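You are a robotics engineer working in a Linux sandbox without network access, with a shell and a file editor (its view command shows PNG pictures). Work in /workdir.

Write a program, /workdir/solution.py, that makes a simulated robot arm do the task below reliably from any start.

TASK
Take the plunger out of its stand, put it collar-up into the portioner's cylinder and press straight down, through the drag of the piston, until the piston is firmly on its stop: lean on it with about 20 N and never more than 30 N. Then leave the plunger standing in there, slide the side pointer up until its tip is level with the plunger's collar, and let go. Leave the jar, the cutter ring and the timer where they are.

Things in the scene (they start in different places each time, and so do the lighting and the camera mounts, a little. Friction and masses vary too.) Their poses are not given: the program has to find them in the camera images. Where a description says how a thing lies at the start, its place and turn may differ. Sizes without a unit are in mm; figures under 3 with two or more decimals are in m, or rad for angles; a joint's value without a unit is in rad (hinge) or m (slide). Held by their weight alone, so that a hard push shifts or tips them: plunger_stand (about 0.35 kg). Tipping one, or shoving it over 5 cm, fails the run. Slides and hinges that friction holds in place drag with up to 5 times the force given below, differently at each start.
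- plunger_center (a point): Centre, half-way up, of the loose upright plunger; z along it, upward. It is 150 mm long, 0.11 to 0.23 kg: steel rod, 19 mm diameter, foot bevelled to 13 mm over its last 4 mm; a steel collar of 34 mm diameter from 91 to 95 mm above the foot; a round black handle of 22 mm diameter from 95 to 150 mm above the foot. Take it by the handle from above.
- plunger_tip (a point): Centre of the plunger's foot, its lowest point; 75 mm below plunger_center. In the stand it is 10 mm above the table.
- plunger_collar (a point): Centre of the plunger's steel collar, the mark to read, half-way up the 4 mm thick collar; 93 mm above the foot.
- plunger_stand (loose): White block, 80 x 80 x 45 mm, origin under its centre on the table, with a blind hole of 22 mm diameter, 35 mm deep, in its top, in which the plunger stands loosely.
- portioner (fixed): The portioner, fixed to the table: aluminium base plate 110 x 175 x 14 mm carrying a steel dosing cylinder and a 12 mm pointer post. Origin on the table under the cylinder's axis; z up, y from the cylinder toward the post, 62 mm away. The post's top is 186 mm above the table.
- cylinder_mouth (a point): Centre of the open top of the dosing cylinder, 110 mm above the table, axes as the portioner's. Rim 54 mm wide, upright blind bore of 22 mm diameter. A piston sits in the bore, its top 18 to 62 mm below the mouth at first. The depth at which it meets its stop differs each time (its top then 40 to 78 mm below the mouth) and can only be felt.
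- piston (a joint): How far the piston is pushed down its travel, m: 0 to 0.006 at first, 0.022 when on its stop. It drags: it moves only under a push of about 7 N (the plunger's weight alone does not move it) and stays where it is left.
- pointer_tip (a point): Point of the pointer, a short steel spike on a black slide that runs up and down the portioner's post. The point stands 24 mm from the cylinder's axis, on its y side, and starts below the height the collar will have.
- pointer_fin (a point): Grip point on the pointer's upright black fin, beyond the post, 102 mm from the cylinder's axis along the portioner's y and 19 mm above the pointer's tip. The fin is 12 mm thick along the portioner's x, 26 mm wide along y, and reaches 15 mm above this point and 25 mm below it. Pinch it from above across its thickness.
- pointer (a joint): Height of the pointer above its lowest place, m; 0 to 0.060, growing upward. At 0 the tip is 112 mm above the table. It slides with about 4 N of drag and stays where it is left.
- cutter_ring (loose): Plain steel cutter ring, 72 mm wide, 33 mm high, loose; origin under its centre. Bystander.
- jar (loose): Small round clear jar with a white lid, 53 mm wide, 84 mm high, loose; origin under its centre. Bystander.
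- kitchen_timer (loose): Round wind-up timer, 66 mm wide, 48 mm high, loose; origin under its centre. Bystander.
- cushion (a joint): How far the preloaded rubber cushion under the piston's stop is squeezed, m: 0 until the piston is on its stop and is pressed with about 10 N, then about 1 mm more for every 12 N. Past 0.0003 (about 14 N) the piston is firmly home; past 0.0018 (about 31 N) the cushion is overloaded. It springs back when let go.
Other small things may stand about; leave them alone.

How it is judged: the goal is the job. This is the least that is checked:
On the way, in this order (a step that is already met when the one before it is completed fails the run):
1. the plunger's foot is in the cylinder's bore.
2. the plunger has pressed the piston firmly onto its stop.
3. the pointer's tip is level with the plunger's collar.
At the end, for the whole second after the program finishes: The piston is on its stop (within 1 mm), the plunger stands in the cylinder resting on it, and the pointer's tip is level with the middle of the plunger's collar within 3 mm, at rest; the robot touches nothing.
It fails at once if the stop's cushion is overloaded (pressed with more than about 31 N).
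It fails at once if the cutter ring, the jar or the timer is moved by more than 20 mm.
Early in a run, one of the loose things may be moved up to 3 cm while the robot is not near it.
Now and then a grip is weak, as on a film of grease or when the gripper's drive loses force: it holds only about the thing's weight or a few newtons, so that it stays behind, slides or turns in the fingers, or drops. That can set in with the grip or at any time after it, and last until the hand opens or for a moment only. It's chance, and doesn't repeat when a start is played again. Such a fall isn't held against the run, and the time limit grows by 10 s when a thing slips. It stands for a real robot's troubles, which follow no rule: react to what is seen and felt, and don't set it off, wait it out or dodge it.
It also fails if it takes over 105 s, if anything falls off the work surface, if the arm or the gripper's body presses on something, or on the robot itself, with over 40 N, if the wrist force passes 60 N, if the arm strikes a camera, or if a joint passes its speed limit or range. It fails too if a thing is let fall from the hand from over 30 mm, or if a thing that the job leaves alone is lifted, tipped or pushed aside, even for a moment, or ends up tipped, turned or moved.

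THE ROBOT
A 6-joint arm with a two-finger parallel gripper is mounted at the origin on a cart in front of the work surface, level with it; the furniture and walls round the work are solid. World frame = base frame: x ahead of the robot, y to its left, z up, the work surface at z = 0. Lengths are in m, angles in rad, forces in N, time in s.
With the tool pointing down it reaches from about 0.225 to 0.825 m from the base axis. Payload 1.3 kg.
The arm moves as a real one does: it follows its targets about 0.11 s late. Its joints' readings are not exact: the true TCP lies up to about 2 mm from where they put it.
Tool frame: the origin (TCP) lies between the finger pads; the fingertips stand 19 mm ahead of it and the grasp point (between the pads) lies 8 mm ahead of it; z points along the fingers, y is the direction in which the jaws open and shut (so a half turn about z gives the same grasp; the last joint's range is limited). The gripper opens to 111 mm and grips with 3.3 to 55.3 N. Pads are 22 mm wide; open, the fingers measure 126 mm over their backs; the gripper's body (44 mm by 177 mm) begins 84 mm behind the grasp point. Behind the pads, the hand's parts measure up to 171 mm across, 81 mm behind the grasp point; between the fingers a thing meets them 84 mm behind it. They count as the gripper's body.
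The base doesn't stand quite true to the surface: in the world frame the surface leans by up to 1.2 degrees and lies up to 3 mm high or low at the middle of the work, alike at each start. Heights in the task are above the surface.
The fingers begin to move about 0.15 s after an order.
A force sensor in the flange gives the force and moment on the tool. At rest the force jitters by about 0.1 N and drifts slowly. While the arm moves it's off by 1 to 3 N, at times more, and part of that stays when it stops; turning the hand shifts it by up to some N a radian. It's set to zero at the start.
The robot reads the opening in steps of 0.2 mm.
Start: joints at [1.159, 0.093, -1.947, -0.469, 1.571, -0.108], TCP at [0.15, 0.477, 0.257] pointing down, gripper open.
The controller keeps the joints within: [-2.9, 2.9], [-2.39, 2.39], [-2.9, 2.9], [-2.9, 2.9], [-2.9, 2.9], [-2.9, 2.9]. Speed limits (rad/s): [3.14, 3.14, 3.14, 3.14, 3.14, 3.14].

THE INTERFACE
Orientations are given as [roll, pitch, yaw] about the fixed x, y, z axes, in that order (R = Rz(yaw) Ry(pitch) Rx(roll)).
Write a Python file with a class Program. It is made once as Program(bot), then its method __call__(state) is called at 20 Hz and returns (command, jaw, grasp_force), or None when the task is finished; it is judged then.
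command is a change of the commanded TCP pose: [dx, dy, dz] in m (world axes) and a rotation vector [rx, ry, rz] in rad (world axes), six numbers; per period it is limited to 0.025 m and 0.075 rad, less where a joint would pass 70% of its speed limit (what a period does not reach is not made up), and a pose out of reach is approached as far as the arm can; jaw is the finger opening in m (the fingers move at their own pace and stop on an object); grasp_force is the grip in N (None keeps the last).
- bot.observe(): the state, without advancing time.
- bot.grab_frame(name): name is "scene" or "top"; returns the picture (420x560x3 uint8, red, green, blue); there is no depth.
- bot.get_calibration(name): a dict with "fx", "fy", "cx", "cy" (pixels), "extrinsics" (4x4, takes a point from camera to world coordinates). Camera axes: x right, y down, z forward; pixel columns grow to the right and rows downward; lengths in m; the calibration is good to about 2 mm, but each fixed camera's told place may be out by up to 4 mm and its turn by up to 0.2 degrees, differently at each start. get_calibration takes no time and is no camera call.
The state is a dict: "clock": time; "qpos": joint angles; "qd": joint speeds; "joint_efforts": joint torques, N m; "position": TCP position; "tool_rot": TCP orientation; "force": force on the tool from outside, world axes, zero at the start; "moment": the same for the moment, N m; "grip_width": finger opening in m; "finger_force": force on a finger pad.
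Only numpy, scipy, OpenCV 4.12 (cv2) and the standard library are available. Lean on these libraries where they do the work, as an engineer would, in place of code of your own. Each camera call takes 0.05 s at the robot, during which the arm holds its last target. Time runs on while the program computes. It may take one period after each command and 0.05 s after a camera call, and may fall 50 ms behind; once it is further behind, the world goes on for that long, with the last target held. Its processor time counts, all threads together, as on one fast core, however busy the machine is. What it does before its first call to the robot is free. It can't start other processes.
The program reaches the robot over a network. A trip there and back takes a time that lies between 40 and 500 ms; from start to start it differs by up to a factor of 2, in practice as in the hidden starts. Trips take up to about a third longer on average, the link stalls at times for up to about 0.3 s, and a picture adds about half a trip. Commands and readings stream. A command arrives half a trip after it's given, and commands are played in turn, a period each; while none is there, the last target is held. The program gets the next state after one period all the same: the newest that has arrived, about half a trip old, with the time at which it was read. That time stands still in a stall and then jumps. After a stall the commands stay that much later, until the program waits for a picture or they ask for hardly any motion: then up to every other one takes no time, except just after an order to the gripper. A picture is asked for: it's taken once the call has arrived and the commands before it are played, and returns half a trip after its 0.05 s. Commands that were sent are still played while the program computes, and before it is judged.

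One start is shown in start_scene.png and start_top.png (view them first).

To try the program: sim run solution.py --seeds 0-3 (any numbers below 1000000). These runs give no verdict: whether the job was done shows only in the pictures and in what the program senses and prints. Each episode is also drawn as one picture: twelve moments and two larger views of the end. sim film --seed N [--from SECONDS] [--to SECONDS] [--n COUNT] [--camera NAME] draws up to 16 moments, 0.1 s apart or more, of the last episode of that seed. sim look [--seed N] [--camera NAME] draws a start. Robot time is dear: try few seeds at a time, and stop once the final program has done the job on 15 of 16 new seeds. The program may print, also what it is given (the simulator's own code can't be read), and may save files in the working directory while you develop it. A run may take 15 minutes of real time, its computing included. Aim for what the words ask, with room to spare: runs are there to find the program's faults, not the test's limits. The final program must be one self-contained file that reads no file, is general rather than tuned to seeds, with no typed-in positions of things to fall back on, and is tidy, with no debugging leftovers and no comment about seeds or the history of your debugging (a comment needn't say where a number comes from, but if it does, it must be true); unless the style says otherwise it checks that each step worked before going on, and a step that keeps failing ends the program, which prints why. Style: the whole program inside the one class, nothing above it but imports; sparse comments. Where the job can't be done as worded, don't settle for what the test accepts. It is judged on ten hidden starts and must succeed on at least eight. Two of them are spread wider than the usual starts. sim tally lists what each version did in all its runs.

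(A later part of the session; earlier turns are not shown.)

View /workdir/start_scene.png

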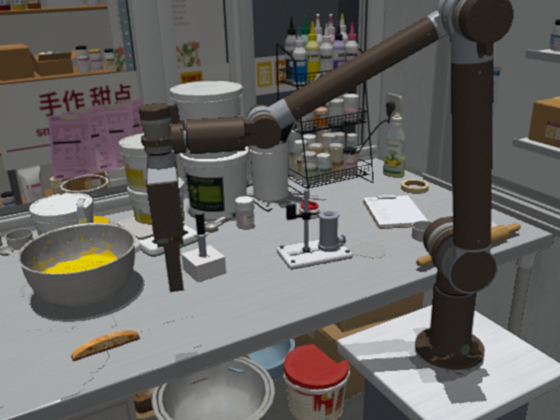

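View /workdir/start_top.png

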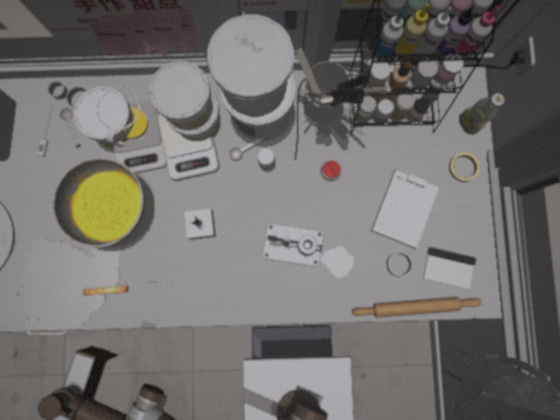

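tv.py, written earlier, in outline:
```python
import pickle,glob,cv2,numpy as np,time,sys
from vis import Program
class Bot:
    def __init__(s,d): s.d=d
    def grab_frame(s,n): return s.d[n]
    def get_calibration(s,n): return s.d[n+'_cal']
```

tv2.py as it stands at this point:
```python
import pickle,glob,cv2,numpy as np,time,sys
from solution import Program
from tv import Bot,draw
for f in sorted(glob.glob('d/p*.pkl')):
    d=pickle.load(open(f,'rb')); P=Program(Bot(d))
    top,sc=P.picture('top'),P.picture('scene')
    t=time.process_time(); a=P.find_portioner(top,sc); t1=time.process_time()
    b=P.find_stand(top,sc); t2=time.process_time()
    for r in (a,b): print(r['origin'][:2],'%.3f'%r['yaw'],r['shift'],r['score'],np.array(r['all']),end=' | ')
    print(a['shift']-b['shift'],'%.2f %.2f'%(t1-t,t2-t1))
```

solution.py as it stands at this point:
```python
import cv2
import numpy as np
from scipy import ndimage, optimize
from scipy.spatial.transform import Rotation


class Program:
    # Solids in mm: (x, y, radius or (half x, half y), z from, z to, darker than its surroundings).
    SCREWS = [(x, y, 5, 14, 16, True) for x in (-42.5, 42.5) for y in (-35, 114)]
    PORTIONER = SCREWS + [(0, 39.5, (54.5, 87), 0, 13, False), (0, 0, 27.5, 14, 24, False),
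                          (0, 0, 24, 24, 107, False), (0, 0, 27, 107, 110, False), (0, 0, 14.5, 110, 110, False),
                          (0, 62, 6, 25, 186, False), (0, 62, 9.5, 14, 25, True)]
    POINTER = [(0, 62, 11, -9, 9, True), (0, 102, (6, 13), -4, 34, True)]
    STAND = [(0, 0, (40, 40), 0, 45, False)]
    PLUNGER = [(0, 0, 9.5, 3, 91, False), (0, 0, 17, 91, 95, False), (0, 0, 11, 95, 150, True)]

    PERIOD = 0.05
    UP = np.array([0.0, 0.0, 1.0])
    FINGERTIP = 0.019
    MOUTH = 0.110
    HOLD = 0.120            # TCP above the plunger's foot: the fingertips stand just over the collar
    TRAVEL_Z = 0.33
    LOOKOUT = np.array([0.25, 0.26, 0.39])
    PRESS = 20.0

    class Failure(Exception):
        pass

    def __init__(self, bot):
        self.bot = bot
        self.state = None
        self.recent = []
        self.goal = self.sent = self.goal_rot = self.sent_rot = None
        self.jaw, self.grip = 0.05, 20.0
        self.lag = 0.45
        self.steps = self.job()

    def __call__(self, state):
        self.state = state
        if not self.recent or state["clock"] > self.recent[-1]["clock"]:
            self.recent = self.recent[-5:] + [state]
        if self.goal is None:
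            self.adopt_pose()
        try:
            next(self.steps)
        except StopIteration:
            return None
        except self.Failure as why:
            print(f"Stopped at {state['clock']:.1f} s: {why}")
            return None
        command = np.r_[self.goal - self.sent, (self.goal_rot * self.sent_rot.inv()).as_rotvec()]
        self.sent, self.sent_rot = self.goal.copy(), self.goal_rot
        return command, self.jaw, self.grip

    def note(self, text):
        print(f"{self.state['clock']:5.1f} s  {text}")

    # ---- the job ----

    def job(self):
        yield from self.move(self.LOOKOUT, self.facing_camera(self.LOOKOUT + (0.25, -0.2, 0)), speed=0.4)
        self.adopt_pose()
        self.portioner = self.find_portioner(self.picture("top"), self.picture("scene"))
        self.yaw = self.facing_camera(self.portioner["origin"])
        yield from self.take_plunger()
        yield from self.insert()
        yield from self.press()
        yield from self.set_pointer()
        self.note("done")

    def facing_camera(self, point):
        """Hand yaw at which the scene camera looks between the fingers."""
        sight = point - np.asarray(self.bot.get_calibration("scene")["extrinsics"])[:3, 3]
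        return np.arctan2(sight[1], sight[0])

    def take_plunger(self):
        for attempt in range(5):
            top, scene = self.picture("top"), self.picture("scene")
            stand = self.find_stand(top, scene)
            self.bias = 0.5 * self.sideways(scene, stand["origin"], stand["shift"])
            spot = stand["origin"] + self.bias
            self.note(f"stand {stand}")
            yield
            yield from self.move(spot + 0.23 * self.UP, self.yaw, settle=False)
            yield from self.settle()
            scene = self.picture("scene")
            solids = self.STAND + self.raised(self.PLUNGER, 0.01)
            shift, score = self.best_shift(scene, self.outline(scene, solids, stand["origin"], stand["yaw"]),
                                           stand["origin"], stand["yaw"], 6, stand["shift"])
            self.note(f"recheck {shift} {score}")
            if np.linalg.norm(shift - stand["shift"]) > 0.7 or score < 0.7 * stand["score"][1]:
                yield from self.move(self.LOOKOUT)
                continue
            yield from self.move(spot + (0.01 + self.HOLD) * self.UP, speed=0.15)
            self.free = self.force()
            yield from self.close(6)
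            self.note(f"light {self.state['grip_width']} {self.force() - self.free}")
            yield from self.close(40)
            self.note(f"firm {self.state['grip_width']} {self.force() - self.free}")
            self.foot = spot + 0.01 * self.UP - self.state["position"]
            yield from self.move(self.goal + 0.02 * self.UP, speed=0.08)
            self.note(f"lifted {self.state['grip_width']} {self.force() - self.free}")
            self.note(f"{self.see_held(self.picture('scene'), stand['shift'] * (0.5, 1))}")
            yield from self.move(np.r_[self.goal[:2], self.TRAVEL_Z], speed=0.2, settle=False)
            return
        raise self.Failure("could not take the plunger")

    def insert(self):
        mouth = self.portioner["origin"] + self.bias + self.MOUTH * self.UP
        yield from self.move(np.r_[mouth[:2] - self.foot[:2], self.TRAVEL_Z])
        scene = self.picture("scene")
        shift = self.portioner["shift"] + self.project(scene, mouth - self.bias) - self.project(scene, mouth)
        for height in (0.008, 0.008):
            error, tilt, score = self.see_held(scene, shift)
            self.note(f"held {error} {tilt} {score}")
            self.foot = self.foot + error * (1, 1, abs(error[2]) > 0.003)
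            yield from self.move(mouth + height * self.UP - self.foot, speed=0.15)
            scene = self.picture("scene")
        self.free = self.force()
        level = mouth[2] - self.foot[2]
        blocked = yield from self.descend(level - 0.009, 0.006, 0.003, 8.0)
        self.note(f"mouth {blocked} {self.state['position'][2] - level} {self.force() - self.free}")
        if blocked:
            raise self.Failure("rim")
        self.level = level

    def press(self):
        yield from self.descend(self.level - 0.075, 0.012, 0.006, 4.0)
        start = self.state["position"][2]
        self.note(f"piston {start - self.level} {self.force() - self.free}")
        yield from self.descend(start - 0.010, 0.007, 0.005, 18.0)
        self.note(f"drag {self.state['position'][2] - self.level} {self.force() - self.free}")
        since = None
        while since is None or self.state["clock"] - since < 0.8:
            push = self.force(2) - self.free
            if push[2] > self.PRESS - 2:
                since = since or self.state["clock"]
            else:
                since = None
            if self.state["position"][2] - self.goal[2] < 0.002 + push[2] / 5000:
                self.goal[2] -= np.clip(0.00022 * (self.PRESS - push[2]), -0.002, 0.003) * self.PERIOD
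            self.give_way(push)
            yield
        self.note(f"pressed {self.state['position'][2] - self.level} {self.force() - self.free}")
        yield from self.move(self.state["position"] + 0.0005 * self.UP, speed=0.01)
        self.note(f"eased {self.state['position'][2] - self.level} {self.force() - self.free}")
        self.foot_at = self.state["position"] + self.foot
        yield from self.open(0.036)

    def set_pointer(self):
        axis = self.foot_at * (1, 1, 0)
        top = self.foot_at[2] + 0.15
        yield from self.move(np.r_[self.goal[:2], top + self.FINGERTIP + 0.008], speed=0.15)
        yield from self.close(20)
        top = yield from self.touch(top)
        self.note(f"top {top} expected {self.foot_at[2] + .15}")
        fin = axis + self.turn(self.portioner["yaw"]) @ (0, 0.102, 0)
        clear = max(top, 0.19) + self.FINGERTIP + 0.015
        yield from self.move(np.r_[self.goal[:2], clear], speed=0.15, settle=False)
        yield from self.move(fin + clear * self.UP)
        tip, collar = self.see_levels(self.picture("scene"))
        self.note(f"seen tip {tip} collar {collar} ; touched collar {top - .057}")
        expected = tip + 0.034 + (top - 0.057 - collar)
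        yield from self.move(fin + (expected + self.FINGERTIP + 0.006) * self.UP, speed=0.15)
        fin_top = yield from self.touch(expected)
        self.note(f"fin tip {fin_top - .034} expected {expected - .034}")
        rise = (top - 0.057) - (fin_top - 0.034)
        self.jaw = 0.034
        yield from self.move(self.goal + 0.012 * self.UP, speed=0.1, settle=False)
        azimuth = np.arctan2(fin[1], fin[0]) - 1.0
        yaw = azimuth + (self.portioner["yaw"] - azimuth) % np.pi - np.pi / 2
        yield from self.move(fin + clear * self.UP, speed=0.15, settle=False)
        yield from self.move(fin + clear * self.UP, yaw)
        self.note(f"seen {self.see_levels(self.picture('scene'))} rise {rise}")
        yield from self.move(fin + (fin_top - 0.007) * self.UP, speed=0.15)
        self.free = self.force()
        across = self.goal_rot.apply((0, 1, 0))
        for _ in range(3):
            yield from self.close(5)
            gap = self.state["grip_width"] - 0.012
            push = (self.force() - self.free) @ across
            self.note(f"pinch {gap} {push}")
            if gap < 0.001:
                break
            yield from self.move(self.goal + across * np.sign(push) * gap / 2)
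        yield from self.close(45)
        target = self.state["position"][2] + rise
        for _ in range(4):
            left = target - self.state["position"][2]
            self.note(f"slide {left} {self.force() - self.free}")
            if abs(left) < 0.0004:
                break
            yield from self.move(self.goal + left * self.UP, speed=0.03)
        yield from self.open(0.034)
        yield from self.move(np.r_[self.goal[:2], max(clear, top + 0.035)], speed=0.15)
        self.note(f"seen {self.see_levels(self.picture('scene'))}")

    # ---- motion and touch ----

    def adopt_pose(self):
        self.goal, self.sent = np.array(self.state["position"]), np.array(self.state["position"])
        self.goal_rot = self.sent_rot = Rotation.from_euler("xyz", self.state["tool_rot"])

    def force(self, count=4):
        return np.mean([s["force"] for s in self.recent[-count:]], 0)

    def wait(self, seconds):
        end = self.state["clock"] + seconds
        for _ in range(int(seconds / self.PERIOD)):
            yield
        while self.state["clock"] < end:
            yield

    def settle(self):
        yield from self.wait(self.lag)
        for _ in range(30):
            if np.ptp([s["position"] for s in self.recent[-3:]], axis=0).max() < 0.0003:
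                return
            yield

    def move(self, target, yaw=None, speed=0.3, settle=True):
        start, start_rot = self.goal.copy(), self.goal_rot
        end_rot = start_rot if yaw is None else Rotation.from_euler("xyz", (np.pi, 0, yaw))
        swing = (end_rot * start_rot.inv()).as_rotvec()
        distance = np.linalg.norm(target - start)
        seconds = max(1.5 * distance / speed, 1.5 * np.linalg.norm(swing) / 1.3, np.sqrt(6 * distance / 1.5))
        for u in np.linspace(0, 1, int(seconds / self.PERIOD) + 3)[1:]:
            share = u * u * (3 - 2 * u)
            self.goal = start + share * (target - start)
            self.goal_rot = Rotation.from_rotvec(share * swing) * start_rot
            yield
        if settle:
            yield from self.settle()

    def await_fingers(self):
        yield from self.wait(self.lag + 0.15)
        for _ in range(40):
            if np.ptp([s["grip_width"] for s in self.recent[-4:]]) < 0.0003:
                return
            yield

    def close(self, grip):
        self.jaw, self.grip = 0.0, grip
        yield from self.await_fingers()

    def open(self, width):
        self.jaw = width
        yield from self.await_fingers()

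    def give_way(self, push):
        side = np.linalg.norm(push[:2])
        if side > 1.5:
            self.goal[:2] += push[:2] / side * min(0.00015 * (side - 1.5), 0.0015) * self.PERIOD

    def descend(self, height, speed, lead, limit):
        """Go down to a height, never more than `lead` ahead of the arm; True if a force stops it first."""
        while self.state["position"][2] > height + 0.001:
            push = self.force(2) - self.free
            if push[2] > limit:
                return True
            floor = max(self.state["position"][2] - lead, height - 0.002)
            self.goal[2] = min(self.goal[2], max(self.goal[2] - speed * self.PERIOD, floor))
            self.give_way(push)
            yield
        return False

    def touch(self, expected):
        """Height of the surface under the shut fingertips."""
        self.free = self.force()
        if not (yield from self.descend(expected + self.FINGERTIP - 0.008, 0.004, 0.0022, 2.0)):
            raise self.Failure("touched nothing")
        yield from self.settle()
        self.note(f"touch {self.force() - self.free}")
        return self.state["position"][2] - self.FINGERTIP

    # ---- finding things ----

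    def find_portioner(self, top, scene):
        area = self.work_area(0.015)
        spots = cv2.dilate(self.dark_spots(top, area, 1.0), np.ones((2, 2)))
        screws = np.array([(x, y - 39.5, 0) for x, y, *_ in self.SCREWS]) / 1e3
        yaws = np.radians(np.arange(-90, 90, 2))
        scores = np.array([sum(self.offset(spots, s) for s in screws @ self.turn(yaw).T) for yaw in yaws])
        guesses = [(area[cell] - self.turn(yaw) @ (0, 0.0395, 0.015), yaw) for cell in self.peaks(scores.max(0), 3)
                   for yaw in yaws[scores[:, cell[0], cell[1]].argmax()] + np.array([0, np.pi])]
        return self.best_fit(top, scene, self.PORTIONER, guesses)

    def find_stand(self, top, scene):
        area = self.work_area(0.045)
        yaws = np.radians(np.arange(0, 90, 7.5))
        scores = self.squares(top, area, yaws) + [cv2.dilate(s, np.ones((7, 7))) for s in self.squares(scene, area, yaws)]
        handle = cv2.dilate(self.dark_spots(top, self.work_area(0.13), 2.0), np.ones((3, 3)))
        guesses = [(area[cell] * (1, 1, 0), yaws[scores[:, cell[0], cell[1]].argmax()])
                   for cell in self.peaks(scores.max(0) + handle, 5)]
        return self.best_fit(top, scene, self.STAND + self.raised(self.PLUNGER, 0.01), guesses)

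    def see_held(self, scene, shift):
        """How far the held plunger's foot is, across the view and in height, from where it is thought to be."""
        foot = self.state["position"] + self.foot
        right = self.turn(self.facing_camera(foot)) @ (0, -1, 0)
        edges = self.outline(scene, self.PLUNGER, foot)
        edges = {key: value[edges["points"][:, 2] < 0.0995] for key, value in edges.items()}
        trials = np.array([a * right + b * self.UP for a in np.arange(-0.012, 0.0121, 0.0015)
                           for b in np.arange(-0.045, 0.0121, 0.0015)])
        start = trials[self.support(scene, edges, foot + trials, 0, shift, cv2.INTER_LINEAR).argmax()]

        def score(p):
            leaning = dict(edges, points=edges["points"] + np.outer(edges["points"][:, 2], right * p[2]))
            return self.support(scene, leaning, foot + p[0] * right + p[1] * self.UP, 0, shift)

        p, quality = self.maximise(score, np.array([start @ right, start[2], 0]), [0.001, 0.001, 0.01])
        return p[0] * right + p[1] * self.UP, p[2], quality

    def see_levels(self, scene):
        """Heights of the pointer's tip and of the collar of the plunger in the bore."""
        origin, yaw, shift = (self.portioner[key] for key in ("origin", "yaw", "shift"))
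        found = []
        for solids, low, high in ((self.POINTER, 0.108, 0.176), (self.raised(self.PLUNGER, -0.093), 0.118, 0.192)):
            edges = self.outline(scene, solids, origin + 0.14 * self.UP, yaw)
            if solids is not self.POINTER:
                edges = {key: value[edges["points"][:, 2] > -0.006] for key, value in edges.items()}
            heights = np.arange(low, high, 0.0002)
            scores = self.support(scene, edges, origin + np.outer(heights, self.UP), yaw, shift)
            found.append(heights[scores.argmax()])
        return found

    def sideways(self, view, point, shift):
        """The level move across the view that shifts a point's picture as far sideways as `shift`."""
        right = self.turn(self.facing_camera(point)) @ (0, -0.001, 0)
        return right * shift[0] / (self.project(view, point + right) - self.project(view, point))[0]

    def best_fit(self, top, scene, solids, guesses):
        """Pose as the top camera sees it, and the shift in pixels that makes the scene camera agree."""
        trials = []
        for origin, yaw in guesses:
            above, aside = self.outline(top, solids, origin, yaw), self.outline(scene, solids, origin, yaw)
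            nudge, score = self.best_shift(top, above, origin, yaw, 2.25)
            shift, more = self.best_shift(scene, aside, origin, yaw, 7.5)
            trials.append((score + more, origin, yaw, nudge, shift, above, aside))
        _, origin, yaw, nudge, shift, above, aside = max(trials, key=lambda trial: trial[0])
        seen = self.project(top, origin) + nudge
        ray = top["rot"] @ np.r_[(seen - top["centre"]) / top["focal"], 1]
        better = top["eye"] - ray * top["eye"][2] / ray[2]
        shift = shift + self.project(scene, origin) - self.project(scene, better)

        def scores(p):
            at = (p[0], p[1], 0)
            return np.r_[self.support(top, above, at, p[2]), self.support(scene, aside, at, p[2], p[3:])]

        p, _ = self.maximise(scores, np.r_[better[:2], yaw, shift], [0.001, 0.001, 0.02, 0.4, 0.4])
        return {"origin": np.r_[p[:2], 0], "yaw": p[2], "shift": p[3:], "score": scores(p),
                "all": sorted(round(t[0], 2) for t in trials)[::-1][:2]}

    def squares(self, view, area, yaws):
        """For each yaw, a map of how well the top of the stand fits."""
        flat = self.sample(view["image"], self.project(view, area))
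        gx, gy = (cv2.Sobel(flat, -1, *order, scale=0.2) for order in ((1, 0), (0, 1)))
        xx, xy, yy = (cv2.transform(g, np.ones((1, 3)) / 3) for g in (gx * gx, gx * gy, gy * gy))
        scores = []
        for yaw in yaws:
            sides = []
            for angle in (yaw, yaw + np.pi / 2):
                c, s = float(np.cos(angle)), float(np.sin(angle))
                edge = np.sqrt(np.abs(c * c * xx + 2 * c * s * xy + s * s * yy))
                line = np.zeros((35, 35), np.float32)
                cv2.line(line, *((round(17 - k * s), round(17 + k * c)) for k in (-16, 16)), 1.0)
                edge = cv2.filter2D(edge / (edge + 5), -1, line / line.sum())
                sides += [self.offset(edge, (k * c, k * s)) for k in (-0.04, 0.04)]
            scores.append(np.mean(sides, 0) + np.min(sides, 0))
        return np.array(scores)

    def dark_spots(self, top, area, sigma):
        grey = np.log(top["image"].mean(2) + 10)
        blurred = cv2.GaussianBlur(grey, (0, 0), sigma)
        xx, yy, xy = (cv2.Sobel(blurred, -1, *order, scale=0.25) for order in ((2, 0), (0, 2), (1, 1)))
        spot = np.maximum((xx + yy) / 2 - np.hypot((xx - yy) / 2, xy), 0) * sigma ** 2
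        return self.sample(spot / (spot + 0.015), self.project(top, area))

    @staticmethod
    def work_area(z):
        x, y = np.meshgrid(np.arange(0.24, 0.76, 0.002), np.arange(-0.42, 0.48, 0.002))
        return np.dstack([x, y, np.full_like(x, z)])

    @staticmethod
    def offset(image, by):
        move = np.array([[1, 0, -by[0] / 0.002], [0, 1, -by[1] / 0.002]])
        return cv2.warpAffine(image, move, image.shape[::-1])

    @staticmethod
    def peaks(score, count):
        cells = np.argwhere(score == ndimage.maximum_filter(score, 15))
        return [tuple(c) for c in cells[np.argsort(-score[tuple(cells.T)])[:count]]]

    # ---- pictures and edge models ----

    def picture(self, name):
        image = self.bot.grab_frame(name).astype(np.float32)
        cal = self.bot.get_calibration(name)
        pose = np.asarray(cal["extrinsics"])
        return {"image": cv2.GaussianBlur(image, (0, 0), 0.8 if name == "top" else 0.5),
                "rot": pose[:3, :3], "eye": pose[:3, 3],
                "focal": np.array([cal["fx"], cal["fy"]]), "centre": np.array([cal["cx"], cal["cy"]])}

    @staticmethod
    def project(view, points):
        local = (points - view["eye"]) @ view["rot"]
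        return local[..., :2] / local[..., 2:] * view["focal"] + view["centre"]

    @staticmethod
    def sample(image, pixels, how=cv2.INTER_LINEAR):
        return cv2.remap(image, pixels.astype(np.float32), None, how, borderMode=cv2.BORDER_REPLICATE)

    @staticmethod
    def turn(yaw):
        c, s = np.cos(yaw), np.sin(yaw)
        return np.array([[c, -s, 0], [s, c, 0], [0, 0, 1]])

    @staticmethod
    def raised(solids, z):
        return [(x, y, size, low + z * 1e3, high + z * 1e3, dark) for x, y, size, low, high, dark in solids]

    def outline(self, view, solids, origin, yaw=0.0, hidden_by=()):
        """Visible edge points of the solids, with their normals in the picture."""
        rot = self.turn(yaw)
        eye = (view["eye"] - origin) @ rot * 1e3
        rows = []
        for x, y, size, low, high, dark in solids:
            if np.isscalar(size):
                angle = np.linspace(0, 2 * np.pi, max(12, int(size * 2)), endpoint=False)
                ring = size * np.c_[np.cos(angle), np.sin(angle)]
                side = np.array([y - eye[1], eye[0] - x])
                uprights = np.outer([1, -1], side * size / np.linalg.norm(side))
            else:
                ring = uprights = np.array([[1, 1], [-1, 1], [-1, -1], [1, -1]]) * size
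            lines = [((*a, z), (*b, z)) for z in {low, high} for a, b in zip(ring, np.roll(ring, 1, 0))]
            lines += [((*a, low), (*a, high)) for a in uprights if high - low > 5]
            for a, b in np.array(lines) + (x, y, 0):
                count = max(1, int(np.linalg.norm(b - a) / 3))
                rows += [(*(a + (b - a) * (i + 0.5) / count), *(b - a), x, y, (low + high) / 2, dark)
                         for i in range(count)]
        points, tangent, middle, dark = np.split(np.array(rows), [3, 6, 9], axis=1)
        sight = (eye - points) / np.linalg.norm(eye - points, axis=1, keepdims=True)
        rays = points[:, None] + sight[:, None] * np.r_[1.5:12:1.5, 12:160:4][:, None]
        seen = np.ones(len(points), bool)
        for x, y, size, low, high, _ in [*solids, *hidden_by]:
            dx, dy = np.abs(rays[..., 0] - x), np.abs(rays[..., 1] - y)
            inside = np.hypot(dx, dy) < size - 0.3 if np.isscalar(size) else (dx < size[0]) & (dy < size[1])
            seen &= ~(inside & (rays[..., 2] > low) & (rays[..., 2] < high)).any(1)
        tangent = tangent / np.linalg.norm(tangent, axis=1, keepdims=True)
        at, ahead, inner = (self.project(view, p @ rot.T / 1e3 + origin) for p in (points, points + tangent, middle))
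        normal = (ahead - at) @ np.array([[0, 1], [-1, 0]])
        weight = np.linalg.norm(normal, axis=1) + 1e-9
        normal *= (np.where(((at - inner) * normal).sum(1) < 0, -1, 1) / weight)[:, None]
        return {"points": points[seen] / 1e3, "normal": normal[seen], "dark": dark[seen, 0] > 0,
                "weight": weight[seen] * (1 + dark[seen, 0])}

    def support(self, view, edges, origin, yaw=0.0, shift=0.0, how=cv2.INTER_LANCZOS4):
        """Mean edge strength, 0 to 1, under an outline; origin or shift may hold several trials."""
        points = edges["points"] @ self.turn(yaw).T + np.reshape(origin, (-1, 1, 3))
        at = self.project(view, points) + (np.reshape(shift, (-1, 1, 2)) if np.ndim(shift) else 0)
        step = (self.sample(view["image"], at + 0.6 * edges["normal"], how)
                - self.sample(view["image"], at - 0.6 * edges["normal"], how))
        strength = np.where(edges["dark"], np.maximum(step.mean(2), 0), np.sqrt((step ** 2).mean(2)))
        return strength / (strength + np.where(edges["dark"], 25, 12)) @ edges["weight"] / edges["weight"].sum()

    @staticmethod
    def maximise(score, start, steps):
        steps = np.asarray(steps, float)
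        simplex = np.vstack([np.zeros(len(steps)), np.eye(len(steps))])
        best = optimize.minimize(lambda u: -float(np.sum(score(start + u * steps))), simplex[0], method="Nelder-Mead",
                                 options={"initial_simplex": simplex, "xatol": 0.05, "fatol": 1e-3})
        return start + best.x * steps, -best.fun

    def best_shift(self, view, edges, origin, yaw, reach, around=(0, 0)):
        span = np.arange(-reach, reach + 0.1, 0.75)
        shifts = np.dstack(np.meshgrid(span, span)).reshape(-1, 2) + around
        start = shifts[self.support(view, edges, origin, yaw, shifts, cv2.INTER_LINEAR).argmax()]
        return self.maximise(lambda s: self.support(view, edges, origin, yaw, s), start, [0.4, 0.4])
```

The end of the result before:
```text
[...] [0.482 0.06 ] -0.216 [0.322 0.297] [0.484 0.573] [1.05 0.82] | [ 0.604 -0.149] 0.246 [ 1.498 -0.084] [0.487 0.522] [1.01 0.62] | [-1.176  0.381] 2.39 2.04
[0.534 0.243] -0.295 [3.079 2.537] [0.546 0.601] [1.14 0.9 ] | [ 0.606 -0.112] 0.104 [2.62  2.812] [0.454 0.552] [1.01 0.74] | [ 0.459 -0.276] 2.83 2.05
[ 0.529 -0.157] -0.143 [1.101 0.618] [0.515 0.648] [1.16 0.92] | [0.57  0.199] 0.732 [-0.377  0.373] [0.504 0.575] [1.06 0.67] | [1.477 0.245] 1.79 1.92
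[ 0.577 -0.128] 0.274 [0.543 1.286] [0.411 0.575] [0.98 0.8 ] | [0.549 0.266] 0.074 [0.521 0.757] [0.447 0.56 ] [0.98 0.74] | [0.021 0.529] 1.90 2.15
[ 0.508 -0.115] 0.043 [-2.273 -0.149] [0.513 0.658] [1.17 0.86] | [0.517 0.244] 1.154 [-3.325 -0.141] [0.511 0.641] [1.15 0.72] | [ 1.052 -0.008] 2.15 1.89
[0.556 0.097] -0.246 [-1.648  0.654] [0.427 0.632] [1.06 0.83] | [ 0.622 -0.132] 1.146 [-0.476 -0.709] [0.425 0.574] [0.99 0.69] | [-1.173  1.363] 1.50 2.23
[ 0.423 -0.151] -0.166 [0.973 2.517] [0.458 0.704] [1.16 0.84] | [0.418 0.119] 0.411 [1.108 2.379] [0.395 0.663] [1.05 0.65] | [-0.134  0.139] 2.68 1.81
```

```bash
cd /workdir; cat > tv3.py <<'E'
import pickle,glob,cv2,numpy as np,time,sys
from solution import Program
from tv import Bot,draw
I=[]
F=sorted(glob.glob('d/p*.pkl'))
for k in (0,1,3,5,7,8,9,14):
    d=pickle.load(open(F[k],'rb')); P=Program(Bot(d))
    top,sc=P.picture('top'),P.picture('scene')
    a=P.find_portioner(top,sc);b=P.find_stand(top,sc)
    top['image']=(top['image']-140)*1.5+140
    I.append(np.hstack([draw(P,top,[(P.PORTIONER,a['origin'],a['yaw'],0)],a['origin']+(0,.04,.0),36,8)[90:490],draw(P,top,[(P.STAND+P.raised(P.PLUNGER,.01),b['origin'],b['yaw'],0)],b['origin'],25,8)]))
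cv2.imwrite('o.png',np.vstack([np.hstack(I[i:i+2]) for i in range(0,8,2)])[...,::-1])
E
OMP_NUM_THREADS=1 python3 tv3.py
```

View /workdir/o.png

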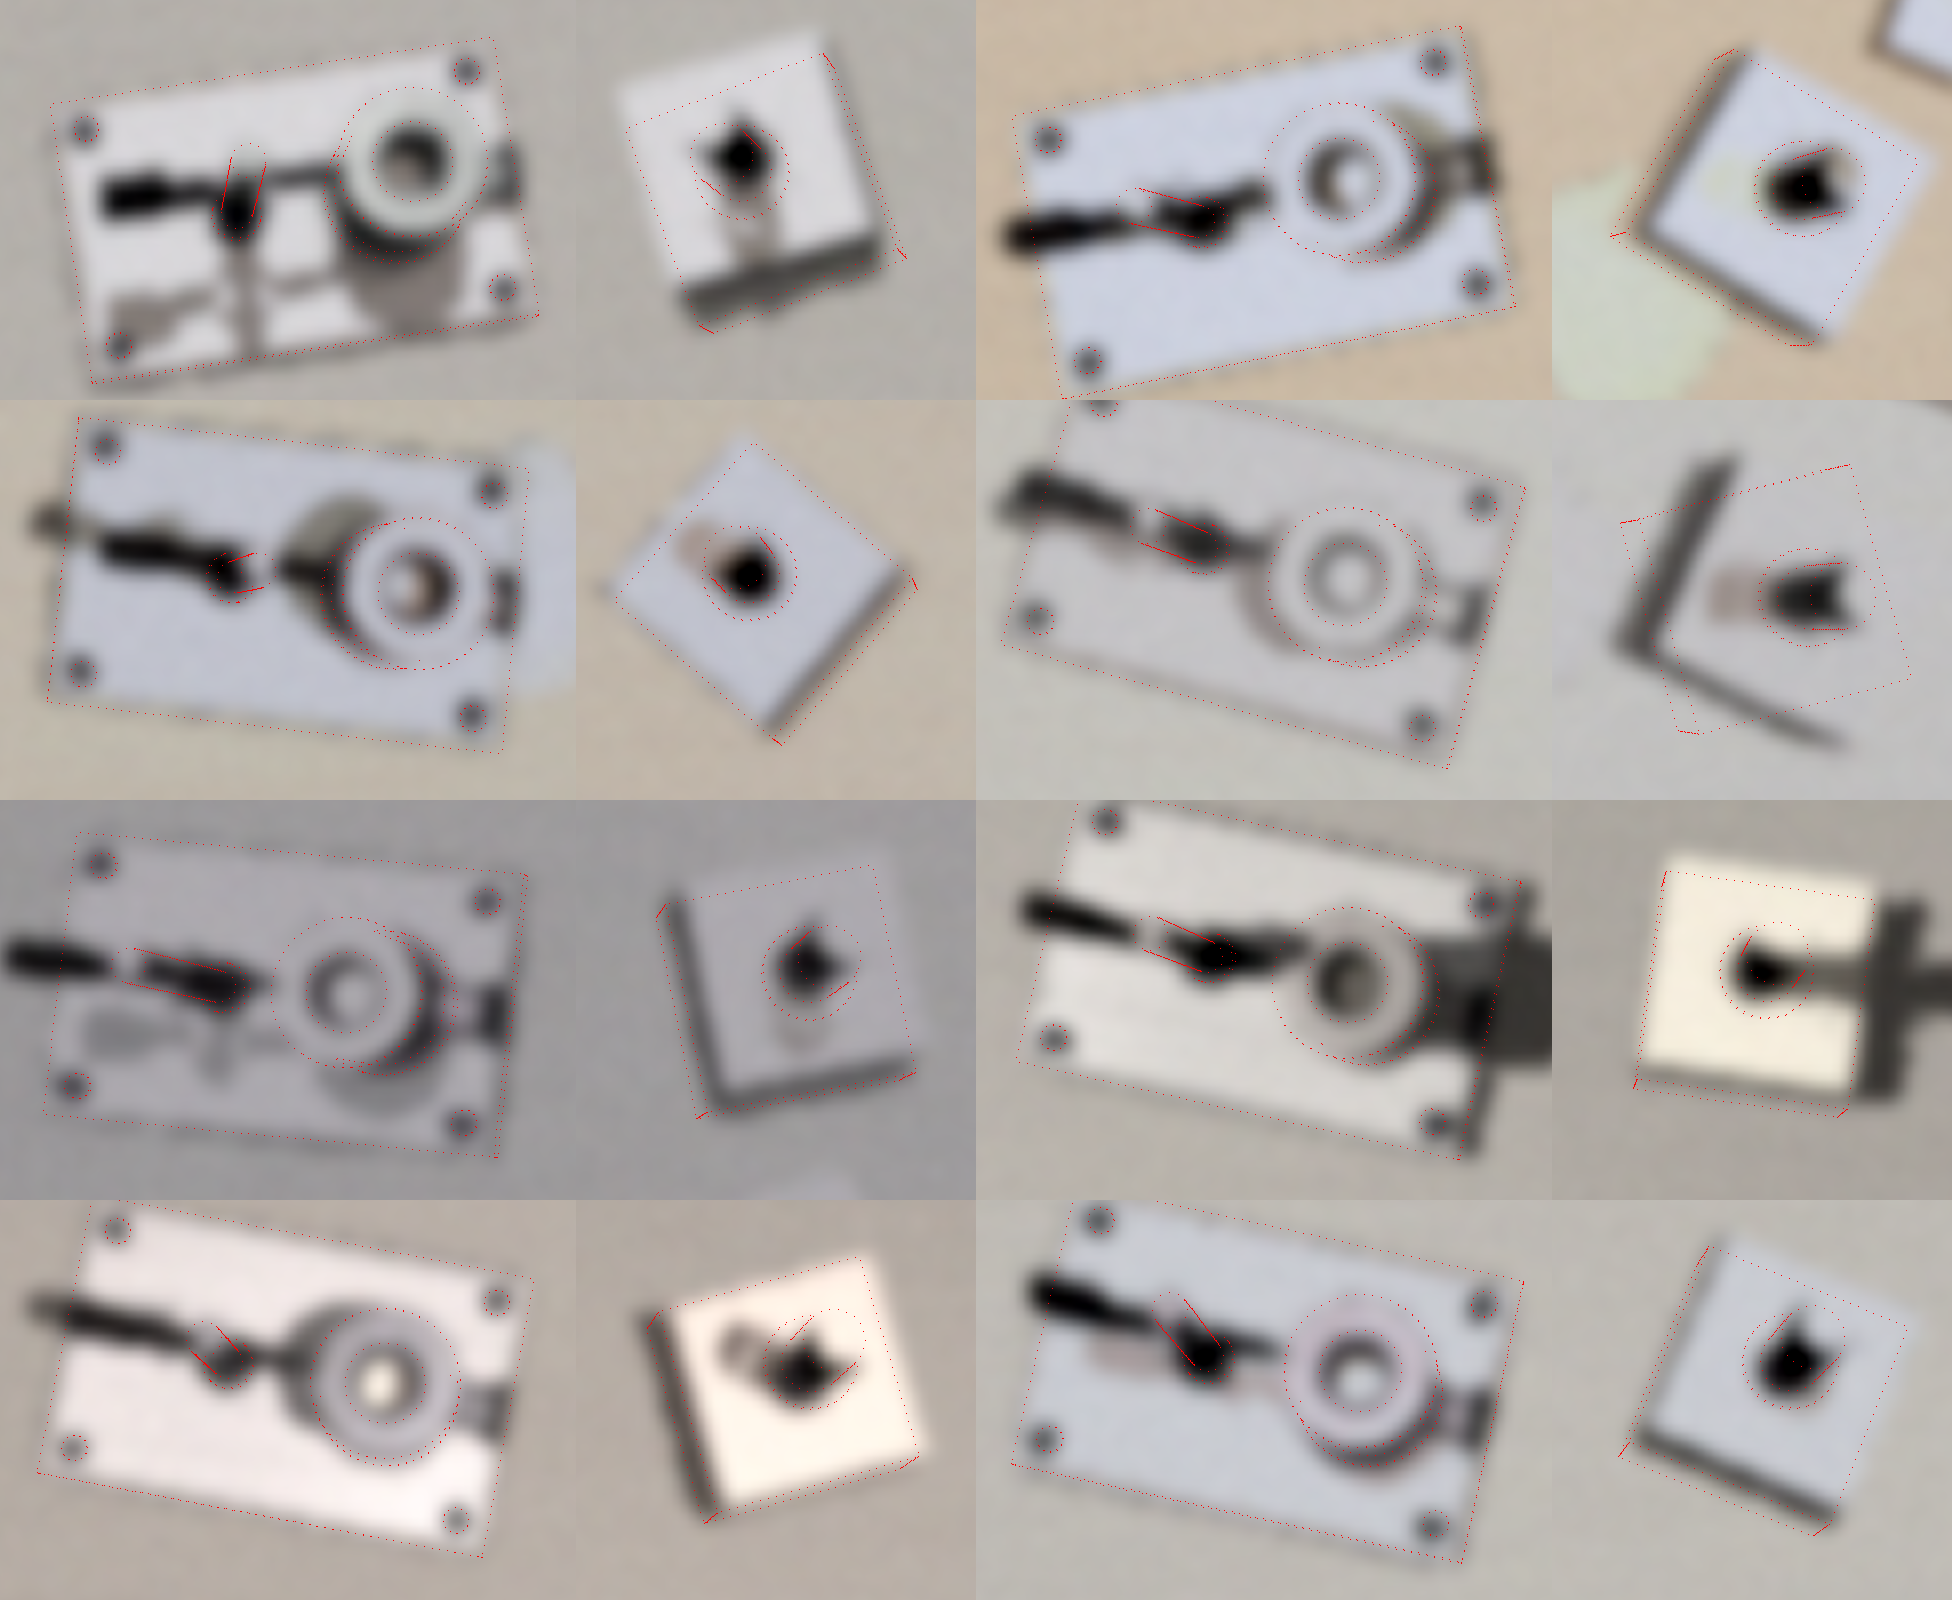

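```bash
cd /workdir; python3 - <<'E'
s=open('solution.py').read()
a=s.index('    # Solids in mm'); b=s.index('    PERIOD')
s=s[:a]+'''    # Solids in mm: (x, y, radius or (half x, half y), z from, z to, tone against the surroundings).
    DARK, ANY, BRIGHT = -1, 0, 1
    SCREWS = [(-42.5, -35, 5.5, 15, 15, DARK), (42.5, -35, 5.5, 15, 15, DARK),
              (-42.5, 114, 5.5, 15, 15, DARK), (42.5, 114, 5.5, 15, 15, DARK)]
    PORTIONER = SCREWS + [(0, 39.5, (54.5, 87), 0, 13, ANY), (0, 0, 27.5, 14, 24, ANY), (0, 0, 24, 24, 107, ANY),
                          (0, 0, 27, 107, 110, ANY), (0, 0, 14.5, 110, 110, ANY),
                          (0, 62, 6, 25, 186, ANY), (0, 62, 9.5, 14, 25, DARK)]
    POINTER = [(0, 62, 11, -9, 9, DARK), (0, 102, (6, 13), -4, 34, DARK)]
    STAND = [(0, 0, (40, 40), 0, 45, ANY)]
    STAND_TOP = [(0, 0, (39.5, 39.5), 45, 45, BRIGHT)]
    PLUNGER = [(0, 0, 9.5, 3, 91, ANY), (0, 0, 17, 91, 95, ANY), (0, 0, 11, 95, 150, DARK)]

'''+s[b:]
s=s.replace('high + z * 1e3, dark) for x, y, size, low, high, dark in','high + z * 1e3, tone) for x, y, size, low, high, tone in')
s=s.replace('for x, y, size, low, high, dark in solids:','for x, y, size, low, high, tone in solids:').replace('(low + high) / 2, dark)','(low + high) / 2, tone)').replace('middle, dark = np','middle, tone = np')
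s=s.replace('''"dark": dark[seen, 0] > 0,
                "weight": weight[seen] * (1 + dark[seen, 0])}''','''"tone": tone[seen, 0],
                "weight": weight[seen] * (1 + np.abs(tone[seen, 0]))}''')
a=s.index('        strength = np.where'); b=s.index('    @staticmethod\n    def maximise')
s=s[:a]+'''        tone, grey = edges["tone"], step.mean(2)
        strength = np.sqrt((step ** 2).mean(2))
        strength = np.where(tone == self.DARK, grey, np.where(tone == self.BRIGHT, strength - 2 * np.maximum(grey, 0), strength))
        strength = np.maximum(strength, 0)
        half = np.select([tone == self.DARK, tone == self.BRIGHT], [25, 8], 12)
        return strength / (strength + half) @ edges["weight"] / edges["weight"].sum()

'''+s[b:]
s=s.replace('self.best_fit(top, scene, self.PORTIONER, guesses)','self.best_fit(top, scene, self.SCREWS, self.PORTIONER, guesses)')
s=s.replace('self.best_fit(top, scene, self.STAND + ','self.best_fit(top, scene, self.STAND_TOP, self.STAND + ')
s=s.replace('def best_fit(self, top, scene, solids,','def best_fit(self, top, scene, marks, solids,').replace('self.outline(top, solids, origin, yaw), self','self.outline(top, marks, origin, yaw), self')
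s=s.replace('''        guesses = [(area[cell] * (1, 1, 0), yaws[scores[:, cell[0], cell[1]].argmax()])
                   for cell in self.peaks(scores.max(0) + handle, 5)]
''','''        guesses = [(area[cell] * (1, 1, 0), yaw) for cell in self.peaks(scores.max(0) + handle, 4)
                   for yaw in [yaws[scores[:, cell[0], cell[1]].argmax()]]]
''')
open('solution.py','w').write(s)
E
sed -i 's/(P.STAND+P.raised(P.PLUNGER,.01),b/(P.STAND_TOP,b/' tv3.py
export OMP_NUM_THREADS=1; python3 tv3.py & python3 tv2.py; wait
```

View /workdir/o.png

```text
[ 0.574 -0.047] 0.165 [1.424 1.998] [0.495 0.661] [1.15 1.  ] | [0.558 0.223] 0.295 [1.639 1.881] [0.629 0.586] [1.15 0.67] | [-0.215  0.117] 2.69 2.03
[0.47  0.189] 0.172 [-0.925 -1.528] [0.522 0.648] [1.17 0.98] | [ 0.467 -0.201] 0.994 [-1.264 -1.087] [0.635 0.627] [1.23 0.6 ] | [ 0.338 -0.441] 2.05 2.37
[0.475 0.282] 0.159 [-0.002 -0.446] [0.483 0.542] [1.01 0.84] | [ 0.58  -0.038] 0.210 [-0.526  0.459] [0.753 0.498] [1.22 0.65] | [ 0.524 -0.905] 1.45 2.24
[ 0.423 -0.085] -0.129 [-1.606 -0.1  ] [0.501 0.709] [1.2 1. ] | [0.551 0.17 ] 0.846 [-1.976  0.366] [0.492 0.627] [1.09 0.57] | [ 0.369 -0.466] 1.64 2.23
[0.574 0.211] -0.275 [-0.978  1.096] [0.467 0.465] [0.93 0.84] | [ 0.399 -0.154] 1.049 [-1.096  0.346] [0.722 0.513] [1.24 0.65] | [0.118 0.75 ] 1.93 2.24
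[0.459 0.133] -0.275 [2.726 1.099] [0.456 0.659] [1.11 0.95] | [ 0.423 -0.237] 0.225 [2.914 1.948] [0.151 0.526] [0.67 0.52] | [-0.188 -0.849] 1.65 2.01
[ 0.419 -0.101] -0.195 [ 1.677 -0.368] [0.51  0.695] [1.19 0.98] | [0.424 0.111] 1.268 [ 1.89  -0.421] [0.568 0.654] [1.21 0.54] | [-0.213  0.053] 2.13 2.24
[0.471 0.248] -0.074 [-1.595 -0.527] [0.447 0.61 ] [1.06 0.91] | [ 0.559 -0.132] 0.207 [-1.577  0.348] [0.498 0.576] [1.04 0.59] | [-0.018 -0.876] 1.71 2.00
[0.478 0.156] -0.244 [-0.404  3.111] [0.491 0.574] [1.06 0.9 ] | [ 0.573 -0.048] 1.398 [-0.449  2.777] [0.724 0.525] [1.18 0.77] | [0.045 0.335] 1.45 2.01
[0.482 0.06 ] -0.210 [0.554 0.296] [0.487 0.566] [1.05 0.91] | [ 0.606 -0.152] 0.237 [0.761 0.269] [0.734 0.523] [1.25 0.56] | [-0.208  0.027] 1.61 2.10
[0.534 0.243] -0.295 [2.918 2.393] [0.531 0.602] [1.11 0.97] | [ 0.606 -0.111] 0.105 [2.915 2.645] [0.719 0.552] [1.27 0.61] | [ 0.003 -0.253] 1.82 1.99
[ 0.528 -0.156] -0.143 [1.292 0.459] [0.513 0.644] [1.16 1.  ] | [0.572 0.202] 0.731 [0.983 0.483] [0.733 0.574] [1.29 0.61] | [ 0.309 -0.024] 1.96 2.04
[ 0.576 -0.128] 0.270 [0.413 1.029] [0.458 0.568] [1.02 0.88] | [0.549 0.268] 0.083 [1.393 0.685] [0.692 0.56 ] [1.23 0.66] | [-0.98   0.344] 1.37 1.88
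[ 0.508 -0.115] 0.049 [-1.924 -0.188] [0.517 0.656] [1.15 0.97] | [0.517 0.247] 1.153 [-2.1   -0.329] [0.76  0.641] [1.4  0.64] | [0.176 0.141] 1.32 2.10
[0.555 0.099] -0.252 [-1.138  0.358] [0.508 0.628] [1.13 0.98] | [ 0.627 -0.14 ] 1.135 [-1.713  0.417] [0.53  0.578] [1.09 0.58] | [ 0.575 -0.059] 1.90 1.82
[ 0.423 -0.15 ] -0.165 [1.244 2.387] [0.48  0.701] [1.17 0.98] | [0.417 0.12 ] 0.416 [0.972 2.027] [0.581 0.663] [1.24 0.6 ] | [0.272 0.36 ] 1.25 2.19
```

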